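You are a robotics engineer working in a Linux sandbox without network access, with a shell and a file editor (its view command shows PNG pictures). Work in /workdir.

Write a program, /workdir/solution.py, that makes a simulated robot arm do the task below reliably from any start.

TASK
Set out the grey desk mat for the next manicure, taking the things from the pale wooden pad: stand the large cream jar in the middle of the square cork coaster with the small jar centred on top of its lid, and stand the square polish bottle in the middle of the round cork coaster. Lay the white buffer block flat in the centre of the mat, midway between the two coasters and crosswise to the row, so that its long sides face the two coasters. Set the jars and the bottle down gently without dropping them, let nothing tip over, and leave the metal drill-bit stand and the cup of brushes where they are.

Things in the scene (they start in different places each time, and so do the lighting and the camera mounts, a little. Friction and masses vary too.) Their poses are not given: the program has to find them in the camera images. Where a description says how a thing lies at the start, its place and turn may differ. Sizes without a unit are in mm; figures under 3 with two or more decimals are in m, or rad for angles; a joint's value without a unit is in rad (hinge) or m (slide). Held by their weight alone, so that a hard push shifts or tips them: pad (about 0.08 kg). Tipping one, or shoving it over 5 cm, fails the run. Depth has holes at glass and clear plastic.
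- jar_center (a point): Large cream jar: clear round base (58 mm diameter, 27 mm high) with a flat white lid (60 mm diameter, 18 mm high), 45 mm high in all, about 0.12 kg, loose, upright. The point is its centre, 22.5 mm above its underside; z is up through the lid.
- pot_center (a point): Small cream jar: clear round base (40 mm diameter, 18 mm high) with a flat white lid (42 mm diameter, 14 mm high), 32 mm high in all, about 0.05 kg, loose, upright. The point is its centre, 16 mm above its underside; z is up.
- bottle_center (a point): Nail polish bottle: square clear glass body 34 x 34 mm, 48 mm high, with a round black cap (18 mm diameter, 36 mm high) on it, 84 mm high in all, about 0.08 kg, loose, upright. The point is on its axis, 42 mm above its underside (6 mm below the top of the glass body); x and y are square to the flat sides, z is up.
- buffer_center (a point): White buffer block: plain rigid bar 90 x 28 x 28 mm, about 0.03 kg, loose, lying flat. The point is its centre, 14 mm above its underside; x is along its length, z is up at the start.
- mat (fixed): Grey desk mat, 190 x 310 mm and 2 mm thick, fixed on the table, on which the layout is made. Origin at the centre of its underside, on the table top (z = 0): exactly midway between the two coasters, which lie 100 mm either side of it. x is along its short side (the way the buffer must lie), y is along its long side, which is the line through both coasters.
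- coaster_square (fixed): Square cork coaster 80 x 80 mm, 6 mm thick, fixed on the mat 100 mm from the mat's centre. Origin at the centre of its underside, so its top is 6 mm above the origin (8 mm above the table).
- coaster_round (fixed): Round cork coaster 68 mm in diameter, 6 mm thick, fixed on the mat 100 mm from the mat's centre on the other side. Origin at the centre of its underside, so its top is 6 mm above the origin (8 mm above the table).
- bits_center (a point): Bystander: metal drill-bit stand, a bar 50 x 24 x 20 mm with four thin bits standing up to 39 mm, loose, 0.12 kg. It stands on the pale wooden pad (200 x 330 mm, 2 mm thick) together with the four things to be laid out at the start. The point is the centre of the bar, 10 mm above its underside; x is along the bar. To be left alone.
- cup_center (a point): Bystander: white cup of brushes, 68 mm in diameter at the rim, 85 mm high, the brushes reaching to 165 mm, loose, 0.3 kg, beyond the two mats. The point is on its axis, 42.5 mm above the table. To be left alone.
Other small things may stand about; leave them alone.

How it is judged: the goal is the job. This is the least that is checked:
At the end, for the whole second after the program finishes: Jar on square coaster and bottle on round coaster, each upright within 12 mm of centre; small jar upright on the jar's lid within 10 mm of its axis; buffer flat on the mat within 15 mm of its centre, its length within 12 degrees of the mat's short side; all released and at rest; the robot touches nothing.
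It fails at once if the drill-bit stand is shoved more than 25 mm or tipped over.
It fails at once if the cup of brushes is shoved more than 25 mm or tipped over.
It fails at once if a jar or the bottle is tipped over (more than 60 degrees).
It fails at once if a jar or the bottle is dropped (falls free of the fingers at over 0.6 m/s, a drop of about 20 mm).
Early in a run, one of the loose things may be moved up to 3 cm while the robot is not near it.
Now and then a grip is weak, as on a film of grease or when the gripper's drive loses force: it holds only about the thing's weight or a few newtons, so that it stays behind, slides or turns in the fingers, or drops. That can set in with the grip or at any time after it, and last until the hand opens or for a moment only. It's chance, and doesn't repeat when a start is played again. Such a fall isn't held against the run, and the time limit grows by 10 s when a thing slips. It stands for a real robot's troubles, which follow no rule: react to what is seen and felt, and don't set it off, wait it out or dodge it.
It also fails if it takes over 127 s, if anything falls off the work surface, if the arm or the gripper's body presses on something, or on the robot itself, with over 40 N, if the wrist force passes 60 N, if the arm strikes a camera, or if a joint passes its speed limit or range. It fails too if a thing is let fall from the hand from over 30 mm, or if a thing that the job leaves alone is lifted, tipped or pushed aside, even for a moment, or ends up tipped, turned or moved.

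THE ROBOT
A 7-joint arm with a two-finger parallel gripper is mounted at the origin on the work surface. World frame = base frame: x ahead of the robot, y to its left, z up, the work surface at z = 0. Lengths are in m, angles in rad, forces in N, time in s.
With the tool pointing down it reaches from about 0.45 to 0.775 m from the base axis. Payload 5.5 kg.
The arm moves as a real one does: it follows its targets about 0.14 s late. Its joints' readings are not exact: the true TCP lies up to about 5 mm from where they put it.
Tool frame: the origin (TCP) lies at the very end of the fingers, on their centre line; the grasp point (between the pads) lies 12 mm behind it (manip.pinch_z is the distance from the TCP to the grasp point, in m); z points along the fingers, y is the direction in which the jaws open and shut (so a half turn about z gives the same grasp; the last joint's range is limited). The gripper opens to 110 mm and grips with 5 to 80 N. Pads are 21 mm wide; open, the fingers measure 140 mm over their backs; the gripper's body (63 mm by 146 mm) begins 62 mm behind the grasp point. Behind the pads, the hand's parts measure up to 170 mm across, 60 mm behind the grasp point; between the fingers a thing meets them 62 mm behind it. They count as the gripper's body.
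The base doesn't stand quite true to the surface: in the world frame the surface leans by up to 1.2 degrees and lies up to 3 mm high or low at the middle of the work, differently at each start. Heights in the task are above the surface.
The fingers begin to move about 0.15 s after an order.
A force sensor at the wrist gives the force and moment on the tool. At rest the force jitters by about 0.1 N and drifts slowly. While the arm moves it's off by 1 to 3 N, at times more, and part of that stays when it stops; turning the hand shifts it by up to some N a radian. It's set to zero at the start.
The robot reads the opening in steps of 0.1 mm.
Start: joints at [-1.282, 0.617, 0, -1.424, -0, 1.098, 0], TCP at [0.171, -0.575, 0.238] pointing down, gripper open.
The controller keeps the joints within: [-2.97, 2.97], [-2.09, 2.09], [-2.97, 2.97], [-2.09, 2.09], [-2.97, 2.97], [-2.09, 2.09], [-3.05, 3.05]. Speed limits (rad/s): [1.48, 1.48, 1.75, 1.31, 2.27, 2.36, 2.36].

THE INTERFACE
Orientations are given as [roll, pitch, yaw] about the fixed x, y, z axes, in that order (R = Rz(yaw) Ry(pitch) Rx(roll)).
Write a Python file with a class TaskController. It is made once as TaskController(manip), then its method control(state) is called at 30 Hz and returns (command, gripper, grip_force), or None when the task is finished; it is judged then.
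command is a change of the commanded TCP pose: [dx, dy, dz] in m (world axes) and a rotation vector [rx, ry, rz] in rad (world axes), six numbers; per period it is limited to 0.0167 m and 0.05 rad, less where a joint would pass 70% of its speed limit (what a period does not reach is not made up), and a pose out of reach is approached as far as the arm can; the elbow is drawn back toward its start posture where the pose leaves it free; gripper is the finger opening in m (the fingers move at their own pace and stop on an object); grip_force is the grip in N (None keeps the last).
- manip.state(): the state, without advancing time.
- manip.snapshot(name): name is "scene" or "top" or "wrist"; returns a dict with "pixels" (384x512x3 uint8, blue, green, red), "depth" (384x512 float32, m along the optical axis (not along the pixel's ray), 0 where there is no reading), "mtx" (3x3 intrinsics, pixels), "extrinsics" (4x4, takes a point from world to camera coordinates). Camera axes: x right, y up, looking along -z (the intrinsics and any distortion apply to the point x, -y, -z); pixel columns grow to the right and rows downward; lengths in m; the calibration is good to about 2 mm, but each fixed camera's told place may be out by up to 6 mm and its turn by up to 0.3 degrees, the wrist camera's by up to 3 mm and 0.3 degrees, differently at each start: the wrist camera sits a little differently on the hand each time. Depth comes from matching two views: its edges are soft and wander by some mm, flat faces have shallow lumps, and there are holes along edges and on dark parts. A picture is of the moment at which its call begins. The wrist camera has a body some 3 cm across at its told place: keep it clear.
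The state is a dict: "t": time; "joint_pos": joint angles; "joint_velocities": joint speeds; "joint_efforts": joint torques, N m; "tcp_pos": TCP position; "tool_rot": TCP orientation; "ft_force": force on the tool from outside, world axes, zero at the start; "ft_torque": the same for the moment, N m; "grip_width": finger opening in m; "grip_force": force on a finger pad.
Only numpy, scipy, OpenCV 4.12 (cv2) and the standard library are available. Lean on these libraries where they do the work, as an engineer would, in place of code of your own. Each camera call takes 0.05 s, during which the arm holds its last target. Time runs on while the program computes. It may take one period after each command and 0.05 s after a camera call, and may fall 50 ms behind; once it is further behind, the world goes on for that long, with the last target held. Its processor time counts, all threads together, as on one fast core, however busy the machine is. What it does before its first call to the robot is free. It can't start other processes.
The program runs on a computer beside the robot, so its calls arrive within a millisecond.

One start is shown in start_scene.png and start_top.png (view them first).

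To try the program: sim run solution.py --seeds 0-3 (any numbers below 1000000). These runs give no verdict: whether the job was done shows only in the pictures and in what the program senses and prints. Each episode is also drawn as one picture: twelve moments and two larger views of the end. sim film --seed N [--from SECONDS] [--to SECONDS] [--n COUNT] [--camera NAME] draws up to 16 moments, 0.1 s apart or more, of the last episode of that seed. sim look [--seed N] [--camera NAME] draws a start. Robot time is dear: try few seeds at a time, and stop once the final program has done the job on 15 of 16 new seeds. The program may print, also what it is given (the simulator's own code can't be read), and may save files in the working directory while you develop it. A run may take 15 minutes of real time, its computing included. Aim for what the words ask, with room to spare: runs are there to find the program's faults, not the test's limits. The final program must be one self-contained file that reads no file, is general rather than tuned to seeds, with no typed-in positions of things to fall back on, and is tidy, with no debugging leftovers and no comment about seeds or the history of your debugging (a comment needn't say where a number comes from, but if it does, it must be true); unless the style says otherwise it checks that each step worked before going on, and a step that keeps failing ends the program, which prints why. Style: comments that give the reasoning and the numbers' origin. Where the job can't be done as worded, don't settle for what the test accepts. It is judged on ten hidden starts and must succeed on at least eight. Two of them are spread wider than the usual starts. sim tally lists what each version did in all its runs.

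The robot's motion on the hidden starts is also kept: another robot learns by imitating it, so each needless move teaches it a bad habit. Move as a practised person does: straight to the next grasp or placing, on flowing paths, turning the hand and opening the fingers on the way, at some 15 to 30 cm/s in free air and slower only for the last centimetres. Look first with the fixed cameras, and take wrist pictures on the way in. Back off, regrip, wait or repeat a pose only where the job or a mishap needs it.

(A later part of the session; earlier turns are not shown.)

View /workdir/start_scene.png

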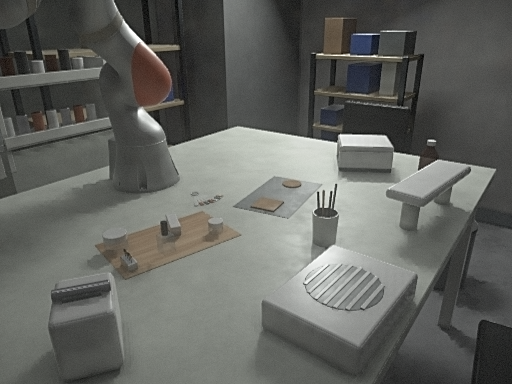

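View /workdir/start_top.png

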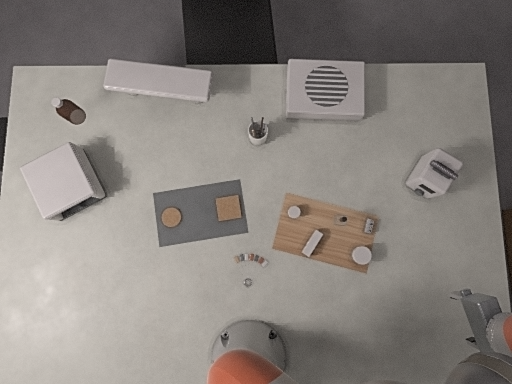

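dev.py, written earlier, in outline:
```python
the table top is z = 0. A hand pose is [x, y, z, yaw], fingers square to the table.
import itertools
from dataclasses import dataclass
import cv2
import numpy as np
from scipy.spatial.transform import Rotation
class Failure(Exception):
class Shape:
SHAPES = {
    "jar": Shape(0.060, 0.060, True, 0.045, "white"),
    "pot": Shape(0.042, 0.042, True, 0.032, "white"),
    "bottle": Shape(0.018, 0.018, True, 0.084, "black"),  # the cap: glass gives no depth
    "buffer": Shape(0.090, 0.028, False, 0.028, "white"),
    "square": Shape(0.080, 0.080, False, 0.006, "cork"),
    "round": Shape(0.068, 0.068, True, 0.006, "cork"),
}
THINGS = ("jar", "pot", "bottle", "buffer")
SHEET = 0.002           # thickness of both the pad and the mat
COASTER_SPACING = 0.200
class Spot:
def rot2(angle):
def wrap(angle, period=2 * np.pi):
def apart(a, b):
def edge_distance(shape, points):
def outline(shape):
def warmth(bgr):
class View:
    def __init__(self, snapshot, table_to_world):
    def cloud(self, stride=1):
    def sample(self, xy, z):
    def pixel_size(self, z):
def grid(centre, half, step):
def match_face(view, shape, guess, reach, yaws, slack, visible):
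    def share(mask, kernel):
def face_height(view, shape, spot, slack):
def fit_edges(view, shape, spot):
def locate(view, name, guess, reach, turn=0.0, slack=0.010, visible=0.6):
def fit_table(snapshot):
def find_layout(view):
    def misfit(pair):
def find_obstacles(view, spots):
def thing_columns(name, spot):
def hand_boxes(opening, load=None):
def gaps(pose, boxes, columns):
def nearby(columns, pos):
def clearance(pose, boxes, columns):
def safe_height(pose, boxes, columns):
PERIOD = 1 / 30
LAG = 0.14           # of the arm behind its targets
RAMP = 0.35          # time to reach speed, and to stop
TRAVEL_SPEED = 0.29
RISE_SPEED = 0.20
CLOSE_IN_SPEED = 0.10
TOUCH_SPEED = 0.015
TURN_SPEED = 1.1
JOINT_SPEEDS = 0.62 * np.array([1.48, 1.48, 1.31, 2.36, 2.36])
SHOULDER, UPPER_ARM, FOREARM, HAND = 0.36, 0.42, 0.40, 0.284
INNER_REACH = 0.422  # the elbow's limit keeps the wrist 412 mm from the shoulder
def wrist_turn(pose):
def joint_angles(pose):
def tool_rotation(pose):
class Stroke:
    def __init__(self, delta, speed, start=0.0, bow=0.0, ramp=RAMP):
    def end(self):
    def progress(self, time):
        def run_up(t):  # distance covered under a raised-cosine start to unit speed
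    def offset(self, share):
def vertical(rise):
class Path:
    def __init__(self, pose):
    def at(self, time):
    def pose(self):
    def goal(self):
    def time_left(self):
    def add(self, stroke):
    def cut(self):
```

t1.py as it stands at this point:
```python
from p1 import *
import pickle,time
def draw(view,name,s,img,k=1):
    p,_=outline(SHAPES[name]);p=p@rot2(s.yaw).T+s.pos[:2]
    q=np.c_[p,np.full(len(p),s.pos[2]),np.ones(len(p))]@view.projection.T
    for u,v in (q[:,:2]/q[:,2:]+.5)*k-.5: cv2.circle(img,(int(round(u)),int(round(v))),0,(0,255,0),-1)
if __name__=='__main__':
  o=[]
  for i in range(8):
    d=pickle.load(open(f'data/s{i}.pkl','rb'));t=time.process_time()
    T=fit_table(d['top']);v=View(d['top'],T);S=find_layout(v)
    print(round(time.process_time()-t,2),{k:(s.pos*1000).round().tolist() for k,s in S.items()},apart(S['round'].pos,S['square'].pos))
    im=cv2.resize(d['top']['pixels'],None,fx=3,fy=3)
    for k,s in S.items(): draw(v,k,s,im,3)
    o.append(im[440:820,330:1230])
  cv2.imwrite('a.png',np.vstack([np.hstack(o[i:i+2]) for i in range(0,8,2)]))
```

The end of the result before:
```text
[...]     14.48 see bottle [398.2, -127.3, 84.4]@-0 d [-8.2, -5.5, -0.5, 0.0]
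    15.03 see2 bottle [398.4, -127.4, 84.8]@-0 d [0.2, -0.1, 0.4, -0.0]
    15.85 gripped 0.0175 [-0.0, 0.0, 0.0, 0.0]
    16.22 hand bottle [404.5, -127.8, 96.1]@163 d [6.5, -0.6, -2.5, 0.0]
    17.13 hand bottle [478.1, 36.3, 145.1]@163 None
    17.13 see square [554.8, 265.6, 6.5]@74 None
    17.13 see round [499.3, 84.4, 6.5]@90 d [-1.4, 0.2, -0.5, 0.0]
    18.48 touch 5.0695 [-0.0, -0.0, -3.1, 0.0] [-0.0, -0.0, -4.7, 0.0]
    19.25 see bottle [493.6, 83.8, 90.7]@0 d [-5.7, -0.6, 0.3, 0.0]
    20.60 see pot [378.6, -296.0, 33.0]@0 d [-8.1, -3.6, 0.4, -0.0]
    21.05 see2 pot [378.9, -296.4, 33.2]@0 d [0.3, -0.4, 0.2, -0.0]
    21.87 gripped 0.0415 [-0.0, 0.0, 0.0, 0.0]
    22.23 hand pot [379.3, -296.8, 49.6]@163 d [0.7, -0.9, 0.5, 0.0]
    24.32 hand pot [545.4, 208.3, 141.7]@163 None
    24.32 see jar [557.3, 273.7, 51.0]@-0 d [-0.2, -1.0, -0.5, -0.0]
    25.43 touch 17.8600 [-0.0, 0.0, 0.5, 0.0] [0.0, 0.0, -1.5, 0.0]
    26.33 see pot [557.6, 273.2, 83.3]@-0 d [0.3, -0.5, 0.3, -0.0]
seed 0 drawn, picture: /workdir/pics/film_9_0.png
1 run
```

```bash
cd /workdir; cat > lg.py <<'E'
import pickle,sys,glob,os,numpy as np,cv2,importlib
import dev
from dev import *
from t1 import draw
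class U(pickle.Unpickler):
    def find_class(s,m,n):
        return Spot if n=='Spot' else super().find_class(m,n)
def load(fn):
    f=open(fn,'rb');L=[]
    while 1:
        try:L.append(U(f).load())
        except Exception:return L
def last(k=-1):return sorted(glob.glob('logs/*.pkl'),key=os.path.getmtime)[k]
def sheet(L,t0=0,t1=1e9,out='a.png'):
    T=[x for x in L if x[0]=='table'][0][1];ims=[];im=None
    for x in L:
        if x[0]=='snap':
            im=None
            if t0<=x[2]<=t1 and x[2]>0:
                v=View(x[3],T);im=x[3]['pixels'].copy();im[x[3]['depth']==0,2]=160;ims.append(im);cv2.putText(im,'%.2f'%x[2],(5,20),0,.7,(0,255,255),2)
        if x[0]=='note' and im is not None and isinstance(x[2][-1],Spot) and x[2][1] in SHAPES: draw(v,x[2][1],x[2][-1],im)
    while len(ims)%4:ims.append(ims[0]*0)
    cv2.imwrite(out,np.vstack([np.hstack(ims[i:i+4]) for i in range(0,len(ims),4)]))
def trace(L,t0,t1):
    for x in L:
        if x[0]=='tick' and t0<=x[1]['t']<=t1:
            s=x[1];print('%.2f cmd %.1f z %.1f F %s w %.1f g %.1f cpu %.0f'%(s['t'],x[3][2]*1e3,x[4][2]*1e3,s['ft_force'].round(2),s['grip_width']*1e3,s['grip_force'],x[5]*1e3))
E
python3 -c "
from lg import *
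L=load(last());sheet(L)
print(len(L));trace(L,2.8,4.1);print();trace(L,5.8,7.3);print();trace(L,12.1,13);print();trace(L,18,18.9);print();trace(L,25,25.9)
print([(round(x[1]['t'],1),round(x[5]*1e3)) for x in L if x[0]=='tick' and x[5]>.015])"
```

View /workdir/a.png

View /workdir/pics/film_9_0.png

```text
812
2.82 cmd 31.7 z 46.9 F [0.18 0.2  0.62] w 88.0 g 0.0 cpu 0
2.85 cmd 28.9 z 43.8 F [ 0.19 -0.5   0.76] w 88.0 g 0.0 cpu 0
2.88 cmd 26.6 z 40.7 F [ 0.1  -0.6   0.38] w 88.0 g 0.0 cpu 0
2.92 cmd 24.7 z 37.6 F [ 0.76  0.06 -0.21] w 88.0 g 0.0 cpu 0
2.95 cmd 23.3 z 34.6 F [0.41 0.18 0.27] w 88.0 g 0.0 cpu 0
2.98 cmd 22.4 z 31.9 F [ 0.05 -0.43 -0.24] w 88.0 g 0.0 cpu 0
3.02 cmd 22.0 z 29.3 F [-0.47 -0.95  0.2 ] w 88.0 g 0.0 cpu 0
3.05 cmd 21.7 z 27.2 F [-0.05 -0.33 -0.18] w 88.0 g 0.0 cpu 0
3.08 cmd 21.7 z 25.5 F [ 0.43  0.63 -0.47] w 88.0 g 0.0 cpu 0
3.12 cmd 21.7 z 24.2 F [ 0.28  0.07 -0.79] w 88.0 g 0.0 cpu 0
3.15 cmd 21.7 z 23.3 F [ 0.14  0.04 -0.7 ] w 88.0 g 0.0 cpu 0
3.18 cmd 21.7 z 22.7 F [-0.04 -0.11 -0.39] w 88.0 g 0.0 cpu 0
3.22 cmd 21.7 z 22.3 F [-0.   -0.19  0.06] w 88.0 g 0.0 cpu 0
3.25 cmd 21.7 z 22.1 F [ 0.06 -0.07  0.24] w 88.0 g 0.0 cpu 0
3.28 cmd 21.7 z 21.9 F [-0.03 -0.03  0.1 ] w 88.0 g 0.0 cpu 0
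3.32 cmd 21.7 z 21.8 F [ 0.08 -0.18  0.11] w 86.4 g 0.0 cpu 0
3.35 cmd 21.7 z 21.8 F [ 0.   -0.04  0.35] w 78.9 g 0.0 cpu 0
3.38 cmd 21.7 z 21.8 F [-0.06  0.02  0.11] w 68.1 g 0.0 cpu 0
3.42 cmd 21.8 z 21.7 F [-1.07  0.79  2.11] w 59.6 g 20.0 cpu 1
3.45 cmd 22.1 z 21.7 F [-0.19  0.19  1.51] w 59.6 g 20.0 cpu 0
3.48 cmd 23.0 z 21.7 F [-0.21  0.1   1.41] w 59.6 g 20.0 cpu 0
3.52 cmd 24.7 z 21.8 F [-0.04  0.04 -0.86] w 59.6 g 20.0 cpu 0
3.55 cmd 27.3 z 21.9 F [ 0.1  -0.11 -1.34] w 59.6 g 20.0 cpu 0
3.58 cmd 30.9 z 22.3 F [-0.04 -0.05 -1.64] w 59.6 g 20.0 cpu 0
3.62 cmd 35.4 z 23.1 F [-0.24  0.   -2.4 ] w 59.6 g 20.0 cpu 0
3.65 cmd 40.8 z 24.5 F [-0.35  0.03 -2.72] w 59.6 g 20.0 cpu 0
3.68 cmd 46.9 z 26.6 F [-0.04  0.02 -2.49] w 59.6 g 20.0 cpu 0
3.72 cmd 53.4 z 29.5 F [-0.36 -0.11 -2.79] w 59.6 g 20.0 cpu 0
3.75 cmd 60.0 z 33.3 F [-0.06  0.13 -2.91] w 59.6 g 20.0 cpu 0
3.78 cmd 66.7 z 37.8 F [ 0.06 -0.3  -1.78] w 59.6 g 20.0 cpu 5
3.87 cmd 73.4 z 50.7 F [0.79 0.11 1.97] w 59.6 g 20.0 cpu 0
3.90 cmd 80.0 z 54.7 F [ 0.46 -0.47 -2.39] w 59.6 g 20.0 cpu 0
3.93 cmd 86.7 z 58.9 F [-0.65  0.3  -3.42] w 59.6 g 20.0 cpu 0
3.97 cmd 93.4 z 63.7 F [-0.42 -0.45 -2.76] w 59.6 g 20.0 cpu 0
4.00 cmd 99.9 z 69.2 F [-1.14 -0.66 -2.11] w 59.6 g 20.0 cpu 0
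4.03 cmd 106.1 z 75.2 F [-1.01 -1.47 -0.92] w 59.6 g 20.0 cpu 0
4.07 cmd 111.6 z 81.4 F [-0.37 -2.77 -0.1 ] w 59.6 g 20.0 cpu 0
4.10 cmd 116.2 z 87.7 F [-0.28 -3.08 -0.94] w 59.6 g 20.0 cpu 0

5.82 cmd 59.7 z 89.3 F [0.85 0.16 0.34] w 59.6 g 20.0 cpu 0
5.85 cmd 55.0 z 83.1 F [ 0.89  1.25 -0.87] w 59.6 g 20.0 cpu 0
5.88 cmd 51.0 z 76.9 F [0.58 1.15 0.21] w 59.6 g 20.0 cpu 0
5.92 cmd 47.8 z 71.0 F [ 0.9   2.03 -0.71] w 59.6 g 20.0 cpu 0
5.95 cmd 45.2 z 65.4 F [ 1.32  2.39 -1.  ] w 59.6 g 20.0 cpu 0
5.98 cmd 43.1 z 60.3 F [ 0.67  2.53 -1.35] w 59.6 g 20.0 cpu 0
6.02 cmd 41.3 z 55.9 F [-0.13  2.18 -1.61] w 59.6 g 20.0 cpu 0
6.05 cmd 39.6 z 52.0 F [-0.07  1.49 -1.78] w 59.6 g 20.0 cpu 0
6.08 cmd 37.9 z 48.8 F [ 0.08  1.63 -1.89] w 59.6 g 20.0 cpu 0
6.12 cmd 36.4 z 46.1 F [-0.28  0.89 -1.54] w 59.6 g 20.0 cpu 0
6.15 cmd 35.1 z 43.7 F [-0.23  0.51 -0.98] w 59.6 g 20.0 cpu 0
6.18 cmd 33.9 z 41.6 F [-0.22  0.2  -0.53] w 59.6 g 20.0 cpu 0
6.22 cmd 33.0 z 39.8 F [-0.15 -0.65 -0.82] w 59.6 g 20.0 cpu 0
6.25 cmd 32.3 z 38.1 F [-0.45 -0.09 -0.87] w 59.6 g 20.0 cpu 0
6.28 cmd 31.8 z 36.6 F [-0.66  0.05 -1.07] w 59.6 g 20.0 cpu 0
6.32 cmd 31.4 z 35.3 F [-0.43 -0.2  -0.82] w 59.6 g 20.0 cpu 0
6.35 cmd 31.0 z 34.2 F [-0.16  0.09 -0.8 ] w 59.6 g 20.0 cpu 0
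6.38 cmd 30.6 z 33.3 F [-0.01  0.03 -1.09] w 59.6 g 20.0 cpu 0
6.42 cmd 30.1 z 32.6 F [-0.34  0.24 -1.19] w 59.6 g 20.0 cpu 0
6.45 cmd 29.6 z 32.0 F [-0.06  0.21 -0.82] w 59.6 g 20.0 cpu 0
6.48 cmd 29.1 z 31.5 F [-0.3  -0.   -0.65] w 59.6 g 20.0 cpu 0
6.52 cmd 28.6 z 31.0 F [-0.39 -0.18 -0.81] w 59.6 g 20.0 cpu 0
6.55 cmd 28.1 z 30.5 F [-0.32 -0.21 -0.69] w 59.6 g 20.0 cpu 0
6.58 cmd 27.6 z 30.0 F [-0.19 -0.06 -0.61] w 59.6 g 20.0 cpu 0
6.62 cmd 27.1 z 29.5 F [-0.08  0.27 -0.62] w 59.6 g 20.0 cpu 0
6.65 cmd 26.6 z 29.0 F [ 0.15  0.   -0.67] w 59.6 g 20.0 cpu 0
6.68 cmd 26.1 z 28.5 F [ 0.43  0.06 -0.45] w 59.6 g 20.0 cpu 0
6.72 cmd 25.6 z 28.0 F [ 0.14 -0.05 -0.47] w 59.6 g 20.0 cpu 0
6.75 cmd 25.1 z 27.5 F [ 0.07  0.11 -0.48] w 59.6 g 20.0 cpu 0
6.78 cmd 25.1 z 27.0 F [-0.47  0.03  1.96] w 59.6 g 20.0 cpu 0
6.82 cmd 25.1 z 26.6 F [-0.67 -0.21  1.98] w 59.6 g 20.0 cpu 0
6.85 cmd 25.1 z 26.1 F [-0.22 -0.13  2.02] w 59.6 g 20.0 cpu 0
6.88 cmd 25.1 z 25.7 F [-0.41  0.04  1.92] w 59.6 g 20.0 cpu 0
6.92 cmd 25.1 z 25.5 F [-0.76 -0.03  1.91] w 59.6 g 20.0 cpu 0
6.95 cmd 25.1 z 25.4 F [-0.02  0.29  0.39] w 61.1 g 0.0 cpu 0
6.98 cmd 25.1 z 25.2 F [-0.11  0.18  0.35] w 68.8 g 0.0 cpu 0
7.02 cmd 25.4 z 25.2 F [-0.13  0.16  0.25] w 78.0 g 0.0 cpu 0
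7.05 cmd 26.2 z 25.2 F [-0.03  0.05  0.32] w 83.1 g 0.0 cpu 0
7.08 cmd 27.6 z 25.2 F [0.06 0.15 0.06] w 85.5 g 0.0 cpu 0
7.12 cmd 29.8 z 25.3 F [-0.14  0.21  0.  ] w 86.8 g 0.0 cpu 0
7.15 cmd 32.8 z 25.6 F [ 0.04  0.36 -0.23] w 87.3 g 0.0 cpu 0
7.18 cmd 36.6 z 26.3 F [-0.3   0.39 -0.5 ] w 87.7 g 0.0 cpu 0
7.22 cmd 41.2 z 27.4 F [-0.23  0.47 -1.24] w 87.8 g 0.0 cpu 0
7.25 cmd 46.3 z 29.2 F [-0.21  0.39 -1.93] w 88.0 g 0.0 cpu 0
7.28 cmd 51.8 z 31.6 F [ 0.11  0.03 -1.69] w 88.0 g 0.0 cpu 0

12.10 cmd 12.9 z 19.5 F [-7.82 -2.45 -0.52] w 28.0 g 19.9 cpu 0
12.13 cmd 12.2 z 17.9 F [-7.7  -2.54 -0.59] w 28.0 g 19.9 cpu 0
12.17 cmd 11.7 z 16.5 F [-7.82 -2.54 -0.77] w 28.0 g 19.9 cpu 0
12.20 cmd 11.3 z 15.2 F [-7.72 -2.76 -0.  ] w 28.0 g 19.9 cpu 0
12.23 cmd 10.9 z 14.1 F [-7.87 -2.28 -0.26] w 28.0 g 19.9 cpu 0
12.27 cmd 10.5 z 13.3 F [-8.05 -2.28 -0.4 ] w 28.0 g 19.9 cpu 0
12.30 cmd 10.0 z 12.6 F [-8.07 -2.23 -0.45] w 28.0 g 19.9 cpu 0
12.33 cmd 9.5 z 12.0 F [-7.77 -2.13  0.13] w 28.0 g 19.9 cpu 0
12.37 cmd 9.0 z 11.4 F [-7.81 -2.19 -0.26] w 28.0 g 19.9 cpu 0
12.40 cmd 8.5 z 10.9 F [-8.23 -2.22 -0.09] w 28.0 g 19.9 cpu 0
12.43 cmd 8.0 z 10.4 F [-8.11 -2.22  0.16] w 28.0 g 19.9 cpu 0
12.47 cmd 7.5 z 9.9 F [-8.07 -1.98  0.16] w 28.0 g 19.9 cpu 0
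12.50 cmd 7.0 z 9.4 F [-7.81 -2.12  0.04] w 28.0 g 19.9 cpu 0
12.53 cmd 6.5 z 8.9 F [-7.84 -1.87  0.26] w 28.0 g 19.9 cpu 0
12.57 cmd 6.5 z 8.5 F [-15.34  -4.43  27.27] w 28.0 g 20.0 cpu 0
12.60 cmd 6.5 z 8.3 F [-12.28  -3.47  30.22] w 28.0 g 20.1 cpu 0
12.63 cmd 6.5 z 8.0 F [-13.48  -4.22  30.32] w 28.0 g 20.1 cpu 0
12.67 cmd 6.5 z 7.8 F [-13.43  -4.32  33.37] w 28.0 g 20.0 cpu 0
12.70 cmd 6.5 z 7.6 F [-11.68  -3.48  30.03] w 28.0 g 20.0 cpu 0
12.73 cmd 6.5 z 7.4 F [-6.46 -2.17 -0.53] w 29.5 g 0.0 cpu 0
12.77 cmd 6.6 z 6.9 F [-8.47 -2.62 -0.11] w 37.0 g 0.0 cpu 4
12.80 cmd 6.9 z 6.7 F [-7.94 -2.24 -0.01] w 46.3 g 0.0 cpu 0
12.83 cmd 7.8 z 6.6 F [-7.87 -2.34  0.25] w 51.2 g 0.0 cpu 0
12.87 cmd 9.5 z 6.6 F [-7.8  -2.38  0.09] w 53.7 g 0.0 cpu 0
12.90 cmd 12.1 z 6.7 F [-7.79 -2.28 -0.24] w 54.8 g 0.0 cpu 0
12.93 cmd 15.6 z 7.1 F [-7.75 -2.4  -0.71] w 55.5 g 0.0 cpu 0
12.97 cmd 20.2 z 7.9 F [-7.52 -2.58 -0.55] w 55.7 g 0.0 cpu 0
13.00 cmd 25.6 z 9.3 F [-7.71 -2.92 -1.37] w 55.9 g 0.0 cpu 0

18.02 cmd 67.5 z 70.4 F [-8.27 -2.24 -1.14] w 17.5 g 20.0 cpu 0
18.05 cmd 67.0 z 69.7 F [-7.88 -2.44 -0.72] w 17.5 g 20.0 cpu 0
18.08 cmd 66.5 z 69.1 F [-7.66 -2.22 -0.86] w 17.5 g 20.0 cpu 0
18.12 cmd 66.0 z 68.5 F [-7.74 -2.25 -0.76] w 17.5 g 20.0 cpu 0
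18.15 cmd 65.5 z 68.0 F [-8.01 -2.42 -0.86] w 17.5 g 20.0 cpu 0
18.18 cmd 65.0 z 67.4 F [-7.94 -2.74 -1.06] w 17.5 g 20.0 cpu 0
18.22 cmd 64.5 z 66.9 F [-8.05 -2.79 -0.75] w 17.5 g 20.0 cpu 0
18.25 cmd 64.0 z 66.4 F [-8.24 -2.72 -0.93] w 17.5 g 20.0 cpu 0
18.28 cmd 63.5 z 65.9 F [-7.6  -2.47 -0.84] w 17.5 g 20.0 cpu 0
18.32 cmd 63.0 z 65.4 F [-7.78 -2.45 -0.64] w 17.5 g 20.0 cpu 0
18.35 cmd 62.5 z 64.9 F [-7.68 -2.53 -0.56] w 17.5 g 20.0 cpu 0
18.38 cmd 62.0 z 64.4 F [-7.5  -2.3  -0.39] w 17.5 g 20.0 cpu 0
18.42 cmd 61.6 z 63.9 F [-8.04 -2.37 -0.57] w 17.5 g 20.0 cpu 0
18.45 cmd 61.3 z 63.4 F [-8.08 -2.49 -0.68] w 17.5 g 20.0 cpu 0
18.48 cmd 61.3 z 62.9 F [-8.02 -2.2   4.35] w 17.5 g 19.9 cpu 0
18.52 cmd 61.3 z 62.6 F [-6.8  -0.6  18.71] w 17.5 g 20.0 cpu 0
18.55 cmd 61.3 z 62.4 F [-8.14  0.6  27.47] w 17.5 g 20.0 cpu 0
18.58 cmd 61.3 z 62.3 F [-8.65  0.92 31.68] w 17.5 g 20.0 cpu 0
18.62 cmd 61.3 z 62.3 F [-8.89  0.42 31.32] w 17.5 g 20.0 cpu 0
18.65 cmd 61.3 z 62.1 F [-7.59 -2.14 -1.4 ] w 19.1 g 0.0 cpu 0
18.68 cmd 61.3 z 61.7 F [-8.73 -2.58 -0.56] w 26.7 g 0.0 cpu 2
18.72 cmd 61.5 z 61.5 F [-8.01 -2.46 -0.  ] w 36.0 g 0.0 cpu 0
18.75 cmd 62.2 z 61.4 F [-7.94 -2.51  0.22] w 41.0 g 0.0 cpu 0
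18.78 cmd 63.3 z 61.3 F [-7.94 -2.32  0.18] w 43.6 g 0.0 cpu 0
18.82 cmd 65.2 z 61.4 F [-7.95 -2.08 -0.1 ] w 44.8 g 0.0 cpu 0
18.85 cmd 67.7 z 61.7 F [-7.95 -2.22 -0.44] w 45.4 g 0.0 cpu 0
18.88 cmd 70.9 z 62.2 F [-7.67 -2.18 -0.59] w 45.7 g 0.0 cpu 0

25.00 cmd 66.8 z 74.2 F [-8.28 -2.7  -0.51] w 41.5 g 20.0 cpu 0
25.03 cmd 65.9 z 72.5 F [-7.59 -2.41 -1.01] w 41.5 g 20.0 cpu 0
25.07 cmd 65.2 z 71.0 F [-7.5  -2.3  -0.55] w 41.5 g 20.0 cpu 0
25.10 cmd 64.6 z 69.5 F [-8.01 -2.27 -0.8 ] w 41.5 g 20.0 cpu 0
25.13 cmd 64.0 z 68.2 F [-7.89 -2.55 -0.65] w 41.5 g 20.0 cpu 0
25.17 cmd 63.5 z 67.1 F [-7.85 -2.56 -0.58] w 41.5 g 20.0 cpu 0
25.20 cmd 63.0 z 66.2 F [-7.7  -2.57 -0.3 ] w 41.5 g 20.0 cpu 0
25.23 cmd 62.5 z 65.4 F [-7.53 -2.98 -0.27] w 41.5 g 20.0 cpu 0
25.27 cmd 62.0 z 64.7 F [-7.84 -2.87 -0.32] w 41.5 g 20.0 cpu 0
25.30 cmd 61.5 z 64.1 F [-7.88 -2.63 -0.13] w 41.5 g 20.0 cpu 0
25.33 cmd 61.0 z 63.5 F [-8.17 -2.46 -0.31] w 41.5 g 20.0 cpu 0
25.37 cmd 60.5 z 63.0 F [-7.99 -2.39 -0.02] w 41.5 g 20.0 cpu 0
25.40 cmd 60.0 z 62.5 F [-7.93 -2.33 -0.17] w 41.5 g 20.0 cpu 0
25.43 cmd 60.0 z 62.0 F [-9.71 -3.06 17.59] w 41.5 g 20.0 cpu 0
25.47 cmd 60.0 z 61.9 F [-9.75 -3.6  28.08] w 41.5 g 20.0 cpu 0
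25.50 cmd 60.0 z 61.7 F [-10.96  -4.18  34.36] w 41.5 g 20.0 cpu 0
25.53 cmd 60.0 z 61.6 F [-11.78  -4.41  37.34] w 41.5 g 20.0 cpu 0
25.57 cmd 60.0 z 61.5 F [-10.31  -3.19  33.31] w 41.5 g 20.0 cpu 0
25.60 cmd 60.0 z 61.3 F [-6.51 -2.4  -0.27] w 43.1 g 0.0 cpu 0
25.63 cmd 60.0 z 60.7 F [-8.4  -2.84 -0.36] w 50.6 g 0.0 cpu 0
25.67 cmd 60.4 z 60.3 F [-8.23 -2.5   0.  ] w 60.0 g 0.0 cpu 0
25.70 cmd 61.3 z 60.1 F [-8.06 -2.52  0.25] w 65.0 g 0.0 cpu 0
25.73 cmd 63.0 z 60.1 F [-7.96 -2.43  0.38] w 67.5 g 0.0 cpu 0
25.77 cmd 65.6 z 60.2 F [-7.76 -2.34  0.06] w 68.8 g 0.0 cpu 0
25.80 cmd 69.1 z 60.6 F [-8.13 -2.49 -0.67] w 69.4 g 0.0 cpu 0
25.83 cmd 73.7 z 61.4 F [-7.69 -2.59 -0.71] w 69.7 g 0.0 cpu 0
25.87 cmd 79.1 z 62.7 F [-7.67 -2.58 -1.38] w 69.8 g 0.0 cpu 0
25.90 cmd 85.2 z 64.8 F [-7.92 -2.24 -1.88] w 69.9 g 0.0 cpu 0
[(0.0, 178), (8.7, 27)]
```

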